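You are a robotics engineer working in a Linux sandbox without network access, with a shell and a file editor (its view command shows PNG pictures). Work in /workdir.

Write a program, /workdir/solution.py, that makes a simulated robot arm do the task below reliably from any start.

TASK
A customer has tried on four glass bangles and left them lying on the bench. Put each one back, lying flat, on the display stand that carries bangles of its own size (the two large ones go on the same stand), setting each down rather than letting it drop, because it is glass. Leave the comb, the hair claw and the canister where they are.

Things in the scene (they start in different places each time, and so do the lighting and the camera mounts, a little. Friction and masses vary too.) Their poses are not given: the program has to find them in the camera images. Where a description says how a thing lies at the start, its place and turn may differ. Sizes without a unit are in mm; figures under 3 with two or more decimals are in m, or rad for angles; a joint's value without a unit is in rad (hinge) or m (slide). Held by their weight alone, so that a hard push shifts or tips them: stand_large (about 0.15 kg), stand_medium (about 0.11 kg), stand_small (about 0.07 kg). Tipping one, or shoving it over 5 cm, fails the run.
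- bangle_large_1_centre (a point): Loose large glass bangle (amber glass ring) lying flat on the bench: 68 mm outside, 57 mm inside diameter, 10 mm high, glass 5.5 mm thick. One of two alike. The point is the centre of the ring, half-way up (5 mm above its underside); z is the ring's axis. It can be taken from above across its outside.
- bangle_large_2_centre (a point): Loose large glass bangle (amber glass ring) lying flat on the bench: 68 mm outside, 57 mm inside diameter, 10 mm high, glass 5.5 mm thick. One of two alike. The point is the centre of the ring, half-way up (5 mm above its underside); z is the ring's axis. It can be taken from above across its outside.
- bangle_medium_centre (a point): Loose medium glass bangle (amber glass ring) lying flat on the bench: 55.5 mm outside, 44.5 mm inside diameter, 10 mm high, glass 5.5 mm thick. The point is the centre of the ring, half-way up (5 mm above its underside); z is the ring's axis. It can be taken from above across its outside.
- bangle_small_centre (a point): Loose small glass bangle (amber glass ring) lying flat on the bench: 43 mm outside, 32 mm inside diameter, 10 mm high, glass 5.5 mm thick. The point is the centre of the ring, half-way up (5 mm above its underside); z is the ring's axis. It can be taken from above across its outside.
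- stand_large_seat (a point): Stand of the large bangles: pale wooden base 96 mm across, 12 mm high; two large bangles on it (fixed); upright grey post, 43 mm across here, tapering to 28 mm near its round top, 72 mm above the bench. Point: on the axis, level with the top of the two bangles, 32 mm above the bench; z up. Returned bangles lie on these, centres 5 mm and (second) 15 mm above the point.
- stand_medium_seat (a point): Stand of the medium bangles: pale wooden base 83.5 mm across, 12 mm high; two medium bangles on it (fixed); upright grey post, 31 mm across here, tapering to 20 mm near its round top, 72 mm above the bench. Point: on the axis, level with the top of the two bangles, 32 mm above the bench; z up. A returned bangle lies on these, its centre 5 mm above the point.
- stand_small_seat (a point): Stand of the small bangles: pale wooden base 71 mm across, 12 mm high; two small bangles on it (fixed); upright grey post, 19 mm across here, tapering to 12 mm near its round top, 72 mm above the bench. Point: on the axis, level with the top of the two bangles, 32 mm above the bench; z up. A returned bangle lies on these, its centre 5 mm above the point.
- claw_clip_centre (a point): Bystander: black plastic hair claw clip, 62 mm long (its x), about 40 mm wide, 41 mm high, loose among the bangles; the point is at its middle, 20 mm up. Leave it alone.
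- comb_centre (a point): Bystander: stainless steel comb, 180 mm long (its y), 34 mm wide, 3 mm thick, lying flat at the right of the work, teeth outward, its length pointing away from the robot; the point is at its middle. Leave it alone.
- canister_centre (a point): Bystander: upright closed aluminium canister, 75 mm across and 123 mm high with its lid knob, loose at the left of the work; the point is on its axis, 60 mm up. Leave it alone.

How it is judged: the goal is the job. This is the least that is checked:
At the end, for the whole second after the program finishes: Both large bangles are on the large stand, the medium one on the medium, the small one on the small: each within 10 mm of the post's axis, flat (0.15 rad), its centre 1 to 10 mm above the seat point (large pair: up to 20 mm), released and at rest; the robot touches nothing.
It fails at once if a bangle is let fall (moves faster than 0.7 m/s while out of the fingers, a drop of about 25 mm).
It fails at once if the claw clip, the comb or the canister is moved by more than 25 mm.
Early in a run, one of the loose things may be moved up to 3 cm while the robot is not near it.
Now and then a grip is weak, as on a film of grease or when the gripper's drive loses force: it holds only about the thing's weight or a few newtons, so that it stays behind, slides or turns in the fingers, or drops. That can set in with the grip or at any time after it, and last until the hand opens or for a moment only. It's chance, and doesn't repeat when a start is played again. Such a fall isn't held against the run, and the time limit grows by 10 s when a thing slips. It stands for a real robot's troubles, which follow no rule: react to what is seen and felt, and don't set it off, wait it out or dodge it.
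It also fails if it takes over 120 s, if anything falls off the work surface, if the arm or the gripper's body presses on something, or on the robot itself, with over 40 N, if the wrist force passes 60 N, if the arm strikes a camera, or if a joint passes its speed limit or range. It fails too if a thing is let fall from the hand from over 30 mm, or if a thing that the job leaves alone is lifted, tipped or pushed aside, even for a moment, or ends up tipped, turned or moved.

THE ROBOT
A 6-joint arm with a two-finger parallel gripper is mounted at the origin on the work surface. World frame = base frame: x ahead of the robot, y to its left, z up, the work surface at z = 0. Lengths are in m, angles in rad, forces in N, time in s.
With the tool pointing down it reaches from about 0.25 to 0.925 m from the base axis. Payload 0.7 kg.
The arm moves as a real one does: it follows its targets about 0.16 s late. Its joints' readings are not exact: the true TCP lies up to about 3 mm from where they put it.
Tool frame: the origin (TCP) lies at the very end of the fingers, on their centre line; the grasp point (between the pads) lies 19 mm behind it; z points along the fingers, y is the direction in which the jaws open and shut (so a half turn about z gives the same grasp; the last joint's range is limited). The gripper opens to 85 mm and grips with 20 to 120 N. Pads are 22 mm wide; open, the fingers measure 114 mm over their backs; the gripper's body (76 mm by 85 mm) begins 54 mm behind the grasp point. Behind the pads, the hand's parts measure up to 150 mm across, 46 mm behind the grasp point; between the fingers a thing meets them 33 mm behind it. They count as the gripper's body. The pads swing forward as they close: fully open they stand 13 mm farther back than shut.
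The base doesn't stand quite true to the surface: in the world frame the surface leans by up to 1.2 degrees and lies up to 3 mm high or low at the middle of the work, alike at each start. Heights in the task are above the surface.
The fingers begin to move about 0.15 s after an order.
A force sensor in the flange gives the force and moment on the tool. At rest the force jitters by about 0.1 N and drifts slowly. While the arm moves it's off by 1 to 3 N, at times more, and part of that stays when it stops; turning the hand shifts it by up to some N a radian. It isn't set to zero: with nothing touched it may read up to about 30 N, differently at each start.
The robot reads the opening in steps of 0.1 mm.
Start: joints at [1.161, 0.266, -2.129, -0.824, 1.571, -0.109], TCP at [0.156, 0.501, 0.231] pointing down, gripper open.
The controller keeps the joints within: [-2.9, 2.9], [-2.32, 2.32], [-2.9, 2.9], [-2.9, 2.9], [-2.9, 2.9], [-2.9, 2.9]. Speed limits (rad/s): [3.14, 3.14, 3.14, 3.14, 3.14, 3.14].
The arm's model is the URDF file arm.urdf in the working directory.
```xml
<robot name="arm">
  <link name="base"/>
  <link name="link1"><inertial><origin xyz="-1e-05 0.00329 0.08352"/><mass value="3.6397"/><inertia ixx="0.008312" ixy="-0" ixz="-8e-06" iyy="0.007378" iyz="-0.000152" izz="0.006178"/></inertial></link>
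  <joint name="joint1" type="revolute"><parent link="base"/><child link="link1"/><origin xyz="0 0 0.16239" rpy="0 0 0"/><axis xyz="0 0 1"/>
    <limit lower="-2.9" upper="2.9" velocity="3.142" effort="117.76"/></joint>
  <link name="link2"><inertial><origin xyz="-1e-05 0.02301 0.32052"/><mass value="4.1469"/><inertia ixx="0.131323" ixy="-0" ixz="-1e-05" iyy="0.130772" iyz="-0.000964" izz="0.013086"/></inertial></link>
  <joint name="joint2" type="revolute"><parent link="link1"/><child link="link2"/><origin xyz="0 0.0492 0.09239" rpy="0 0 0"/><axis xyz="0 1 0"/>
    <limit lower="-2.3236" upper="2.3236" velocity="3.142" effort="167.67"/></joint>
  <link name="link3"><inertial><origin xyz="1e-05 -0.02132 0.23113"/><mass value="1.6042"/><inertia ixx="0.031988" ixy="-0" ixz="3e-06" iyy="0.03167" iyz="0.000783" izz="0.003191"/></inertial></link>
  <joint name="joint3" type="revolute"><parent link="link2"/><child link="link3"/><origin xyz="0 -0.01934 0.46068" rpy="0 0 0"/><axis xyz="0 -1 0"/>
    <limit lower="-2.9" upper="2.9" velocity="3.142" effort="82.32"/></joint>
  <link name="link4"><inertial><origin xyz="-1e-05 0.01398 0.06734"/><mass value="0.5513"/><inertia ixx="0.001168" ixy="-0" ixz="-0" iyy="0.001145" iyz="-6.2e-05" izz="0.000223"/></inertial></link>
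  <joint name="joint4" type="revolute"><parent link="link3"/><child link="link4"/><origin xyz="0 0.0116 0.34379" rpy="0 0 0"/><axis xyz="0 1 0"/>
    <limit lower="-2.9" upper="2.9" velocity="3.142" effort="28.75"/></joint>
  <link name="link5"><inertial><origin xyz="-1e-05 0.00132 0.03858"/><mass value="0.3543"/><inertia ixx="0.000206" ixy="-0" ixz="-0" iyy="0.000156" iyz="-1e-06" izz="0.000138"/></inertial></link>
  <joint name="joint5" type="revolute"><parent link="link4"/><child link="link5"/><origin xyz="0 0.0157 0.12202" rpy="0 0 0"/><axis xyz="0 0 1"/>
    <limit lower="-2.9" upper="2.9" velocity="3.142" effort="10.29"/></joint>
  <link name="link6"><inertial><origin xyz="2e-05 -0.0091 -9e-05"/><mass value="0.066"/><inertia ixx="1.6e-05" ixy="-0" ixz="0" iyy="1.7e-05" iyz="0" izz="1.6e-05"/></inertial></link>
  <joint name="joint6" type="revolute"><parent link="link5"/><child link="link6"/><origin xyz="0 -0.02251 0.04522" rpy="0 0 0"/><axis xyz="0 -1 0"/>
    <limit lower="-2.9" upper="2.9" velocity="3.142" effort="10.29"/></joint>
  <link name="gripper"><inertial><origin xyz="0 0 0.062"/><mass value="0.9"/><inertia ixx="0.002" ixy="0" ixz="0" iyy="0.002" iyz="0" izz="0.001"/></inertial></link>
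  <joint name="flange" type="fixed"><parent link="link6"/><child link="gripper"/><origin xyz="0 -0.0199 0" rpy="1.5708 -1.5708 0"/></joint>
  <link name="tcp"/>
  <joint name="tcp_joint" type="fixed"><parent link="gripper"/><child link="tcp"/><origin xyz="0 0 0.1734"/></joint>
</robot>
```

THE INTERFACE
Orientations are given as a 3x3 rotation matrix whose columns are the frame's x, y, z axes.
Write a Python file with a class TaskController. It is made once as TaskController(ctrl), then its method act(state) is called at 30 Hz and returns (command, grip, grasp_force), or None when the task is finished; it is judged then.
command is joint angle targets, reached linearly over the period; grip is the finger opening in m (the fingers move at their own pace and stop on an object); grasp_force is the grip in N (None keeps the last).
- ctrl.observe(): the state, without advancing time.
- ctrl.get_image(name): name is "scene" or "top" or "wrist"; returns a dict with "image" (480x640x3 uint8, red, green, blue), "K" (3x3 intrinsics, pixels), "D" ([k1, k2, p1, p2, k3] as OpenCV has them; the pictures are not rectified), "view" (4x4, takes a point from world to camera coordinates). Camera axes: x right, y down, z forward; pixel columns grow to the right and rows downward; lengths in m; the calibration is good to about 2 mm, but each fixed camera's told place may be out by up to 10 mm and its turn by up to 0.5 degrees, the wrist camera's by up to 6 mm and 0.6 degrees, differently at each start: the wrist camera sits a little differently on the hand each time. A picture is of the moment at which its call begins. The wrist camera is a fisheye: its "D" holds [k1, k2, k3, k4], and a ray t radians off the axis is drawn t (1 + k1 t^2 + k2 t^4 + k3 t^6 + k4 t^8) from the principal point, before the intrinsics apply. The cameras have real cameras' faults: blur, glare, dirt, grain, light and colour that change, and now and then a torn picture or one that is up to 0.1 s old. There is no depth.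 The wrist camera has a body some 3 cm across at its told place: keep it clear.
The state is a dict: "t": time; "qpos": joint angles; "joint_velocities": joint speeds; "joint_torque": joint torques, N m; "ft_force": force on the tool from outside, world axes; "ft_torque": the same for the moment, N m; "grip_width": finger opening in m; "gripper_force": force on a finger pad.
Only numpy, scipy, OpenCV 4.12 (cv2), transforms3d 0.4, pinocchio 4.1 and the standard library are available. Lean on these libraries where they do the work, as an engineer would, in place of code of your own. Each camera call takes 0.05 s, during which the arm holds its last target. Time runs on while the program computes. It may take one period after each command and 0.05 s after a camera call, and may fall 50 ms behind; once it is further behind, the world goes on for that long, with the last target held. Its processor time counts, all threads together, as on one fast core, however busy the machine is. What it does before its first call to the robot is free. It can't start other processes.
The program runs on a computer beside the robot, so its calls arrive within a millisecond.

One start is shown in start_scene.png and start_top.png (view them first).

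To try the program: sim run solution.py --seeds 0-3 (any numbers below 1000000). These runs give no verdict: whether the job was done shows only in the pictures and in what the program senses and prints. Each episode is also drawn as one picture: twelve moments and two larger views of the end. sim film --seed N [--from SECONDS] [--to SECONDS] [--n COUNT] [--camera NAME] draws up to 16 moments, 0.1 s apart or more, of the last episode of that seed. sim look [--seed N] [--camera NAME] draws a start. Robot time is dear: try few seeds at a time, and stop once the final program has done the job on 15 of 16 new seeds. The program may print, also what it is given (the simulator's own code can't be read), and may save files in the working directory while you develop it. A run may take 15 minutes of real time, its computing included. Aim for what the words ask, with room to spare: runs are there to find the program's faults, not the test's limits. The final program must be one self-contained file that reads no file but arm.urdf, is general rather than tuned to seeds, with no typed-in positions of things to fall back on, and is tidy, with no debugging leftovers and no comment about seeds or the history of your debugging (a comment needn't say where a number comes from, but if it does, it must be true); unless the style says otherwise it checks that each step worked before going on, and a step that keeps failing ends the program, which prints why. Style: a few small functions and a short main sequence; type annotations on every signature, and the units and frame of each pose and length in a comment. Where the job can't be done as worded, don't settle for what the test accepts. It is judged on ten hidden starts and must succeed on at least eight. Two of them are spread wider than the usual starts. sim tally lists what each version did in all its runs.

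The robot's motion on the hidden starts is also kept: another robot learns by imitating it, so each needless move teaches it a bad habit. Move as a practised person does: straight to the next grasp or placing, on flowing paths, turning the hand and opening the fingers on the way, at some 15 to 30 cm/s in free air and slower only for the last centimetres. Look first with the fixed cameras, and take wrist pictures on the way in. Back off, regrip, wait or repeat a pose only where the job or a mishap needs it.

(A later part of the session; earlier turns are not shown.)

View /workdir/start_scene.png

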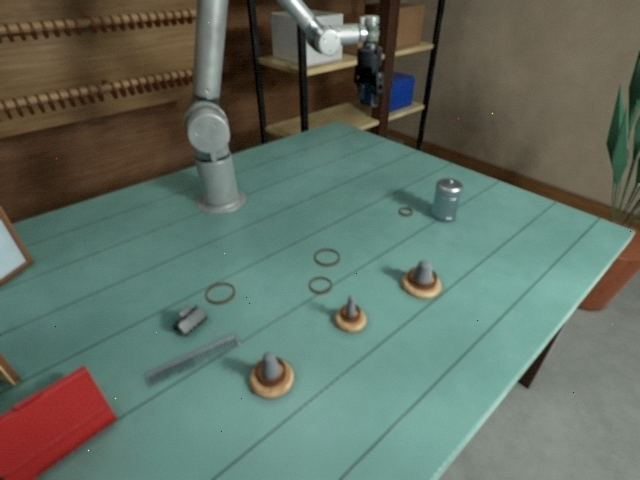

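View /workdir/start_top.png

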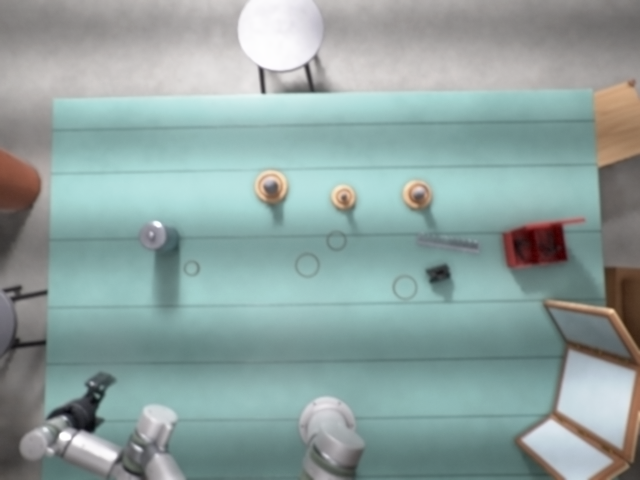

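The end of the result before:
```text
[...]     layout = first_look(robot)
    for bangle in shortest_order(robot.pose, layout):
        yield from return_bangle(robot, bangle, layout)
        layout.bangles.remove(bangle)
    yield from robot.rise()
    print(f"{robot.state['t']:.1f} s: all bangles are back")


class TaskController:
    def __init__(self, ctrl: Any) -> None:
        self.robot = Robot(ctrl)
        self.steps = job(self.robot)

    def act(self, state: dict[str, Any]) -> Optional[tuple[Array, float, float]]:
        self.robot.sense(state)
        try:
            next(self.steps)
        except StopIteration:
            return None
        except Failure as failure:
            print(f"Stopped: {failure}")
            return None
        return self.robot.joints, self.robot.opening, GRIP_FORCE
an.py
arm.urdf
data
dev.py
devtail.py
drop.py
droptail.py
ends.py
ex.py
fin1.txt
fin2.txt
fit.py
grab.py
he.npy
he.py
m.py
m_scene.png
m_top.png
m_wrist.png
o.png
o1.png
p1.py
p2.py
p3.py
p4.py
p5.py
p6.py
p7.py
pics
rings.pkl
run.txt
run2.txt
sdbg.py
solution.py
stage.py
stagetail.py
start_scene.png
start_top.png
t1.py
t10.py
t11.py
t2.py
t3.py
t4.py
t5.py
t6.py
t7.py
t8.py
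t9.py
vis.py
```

```bash
cd /workdir && cat devtail.py; cat an.py; ls data | head -50; du -sh data
```

```text

# ---- development recorder
import pickle, time, os
_TC=TaskController; _LOG=dict(steps=[],pics=[],ev=[])
class _Ctrl:
    def __init__(s,c): s.c=c
    def observe(s): return s.c.observe()
    def get_image(s,n):
        st=s.c.observe();p=s.c.get_image(n);_LOG['pics'].append(dict(p,name=n,st=st));return p
def _wrap(name):
    f=globals()[name]
    def g(*a,**k):
        import copy
        b=copy.deepcopy([x for x in a if isinstance(x,Thing)])
        r=f(*a,**k);_LOG['ev'].append((name,len(_LOG['pics'])-1,len(_LOG['steps']),b,copy.deepcopy(r)));return r
    globals()[name]=g
for _n in('sight_bangle','sight_stand','sight_turned','spot_loose','is_seated','find_propped','survey','calibrate_wrist','choose_yaw'):_wrap(_n)
class TaskController(_TC):
    def __init__(s,c): super().__init__(_Ctrl(c))
    def act(s,st):
        try: r=super().act(st)
        except Exception:
            import traceback;print(traceback.format_exc());r=None
        _LOG['steps'].append((st,s.robot.pose.copy(),s.robot.opening))
        if r is None:
            for p in _LOG['pics']:p['image']=cv2.imencode('.jpg',p['image'],[cv2.IMWRITE_JPEG_QUALITY,98,cv2.IMWRITE_JPEG_SAMPLING_FACTOR,cv2.IMWRITE_JPEG_SAMPLING_FACTOR_444])[1]
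            n=f'r{int(time.time()*100)%10**8}';pickle.dump(_LOG,open(f'data/{n}.pkl','wb'));print('LOG',n)
        return r
_sd=set_down;_PEND=[]
def set_down(robot,held,level,layout):
    yield from _sd(robot,held,level,layout)
    import copy
    _LOG['ev'].append(('release',len(_LOG['pics'])-1,len(_LOG['steps']),held.size,robot.tool()[:3,3].copy()))
import sys,pickle,__main__
from solution import *
from ex import fk
np.set_printoptions(precision=1,suppress=True,linewidth=220)
class U(pickle.Unpickler):
    def find_class(s,m,n): return globals()[n] if n in('Thing','Layout') else super().find_class(m,n)
def load(n):
    L=U(open(f'data/{n}.pkl','rb')).load()
    for p in L['pics']:
        if p['image'].ndim<3:p['image']=cv2.imdecode(p['image'],1)
    return L
if __name__=='__main__':
  L=load(sys.argv[1]);S=L['steps']
  for name,k,i,b,r in L['ev']:
    p=L['pics'][k];tcp=fk(p['st']['qpos']).translation
    if name.startswith('sight'): print(f"{p['st']['t']:.2f} pic{k}",name[6:],b[0].size,'tcp',tcp*1e3,'->',r and r.centre*1e3,r.lean*57 if r and r.fallen else '') if r or name!='sight_turned' else 0
    elif name in('spot_loose','is_seated','find_propped'):print(round(p['st']['t'],2),name,k,p['name'],(r.centre*1e3,r.lean*57) if isinstance(r,Thing) else (r[0]*1e3,round(r[1],2)) if isinstance(r,tuple) else r)
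    elif name=='release':print('  RELEASE',b,round(S[i][0]['t'],2),r*1e3,'Fz',np.array([x[0]['ft_force'][2] for x in S[i-3:i+12]])-S[i-8][0]['ft_force'][2])
    elif name=='choose_yaw':print('  yaw',round(r,2))
  if len(sys.argv)>2:
    a,b=map(float,sys.argv[2:4])
    for st,pose,op in S:
        if a<=st['t']<=b:print(f"{st['t']:.2f}",pose*1e3,fk(st['qpos']).translation*1e3,st['ft_force'],round(op*1e3),round(st['grip_width']*1e3,1),round(st['gripper_force'],1))
ex0.pkl
ex1.pkl
he0.pkl
he1.pkl
he2.pkl
r22640885.pkl
r22641520.pkl
r22641627.pkl
r22658254.pkl
r22659693.pkl
r22660252.pkl
r22709358.pkl
r22718407.pkl
r22720989.pkl
r22723982.pkl
r22728002.pkl
r22735466.pkl
r22736890.pkl
r22741834.pkl
r22795298.pkl
r22801603.pkl
r22818475.pkl
r22836860.pkl
r22836892.pkl
r22849286.pkl
r22897019.pkl
r22899708.pkl
r22901108.pkl
r22904457.pkl
r22981295.pkl
r22985493.pkl
start0.pkl
start1.pkl
start10.pkl
start11.pkl
start2.pkl
start3.pkl
start4.pkl
start5.pkl
start6.pkl
start7.pkl
start8.pkl
start9.pkl
939M	data
```

```bash
cd /workdir && python3 - <<'E'
t=open('devtail.py').read()
t=t.replace("        if r is None:\n","        f=[x[0]['ft_force'][2] for x in _LOG['steps'][-15:]]\n        if f[-1]-min(f)>22 or st['t']>12.5: r=None\n        if r is None:\n")
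open('dev.py','w').write(open('solution.py').read()+t)
E
sim run dev.py --seeds 109 | tee run.txt; python3 an.py $(grep -o 'r[0-9]\{8\}' run.txt) 10.3 12
```

```text
seed 109: ran (5.92 s, 0.42 s of it while the program computed)
  peaks (forces smoothed over 0.04 s; joint_speed as a share of its limit): {'wrist_N': 33.08, 'joint_speed': 0.26}
  printed:
    LOG r23078421
seed 109 drawn, picture: /workdir/pics/film_62_109.png
1 run
  yaw -1.24
2.73 pic3 bangle large tcp [521.6 315.2 180.7] -> [574.  302.4   2.5] 
2.92 pic4 bangle large tcp [543.7 304.6 168.6] -> [573.4 303.2   1.3] 
  yaw -1.24
3.10 pic5 bangle large tcp [559.2 303.6 157.5] -> [573.2 303.4   1. ] 
3.28 pic6 bangle large tcp [568.  303.8 133. ] -> [573.  303.6   0.8] 
3.47 pic7 bangle large tcp [573.1 304.4 106.1] -> [572.9 303.8   0.7] 
3.65 pic8 bangle large tcp [575.6 305.3  80.2] -> [572.9 303.9   0.8] 
3.83 pic9 bangle large tcp [575.2 305.1  52.7] -> [572.9 304.1   0.7] 
  yaw -1.56
```

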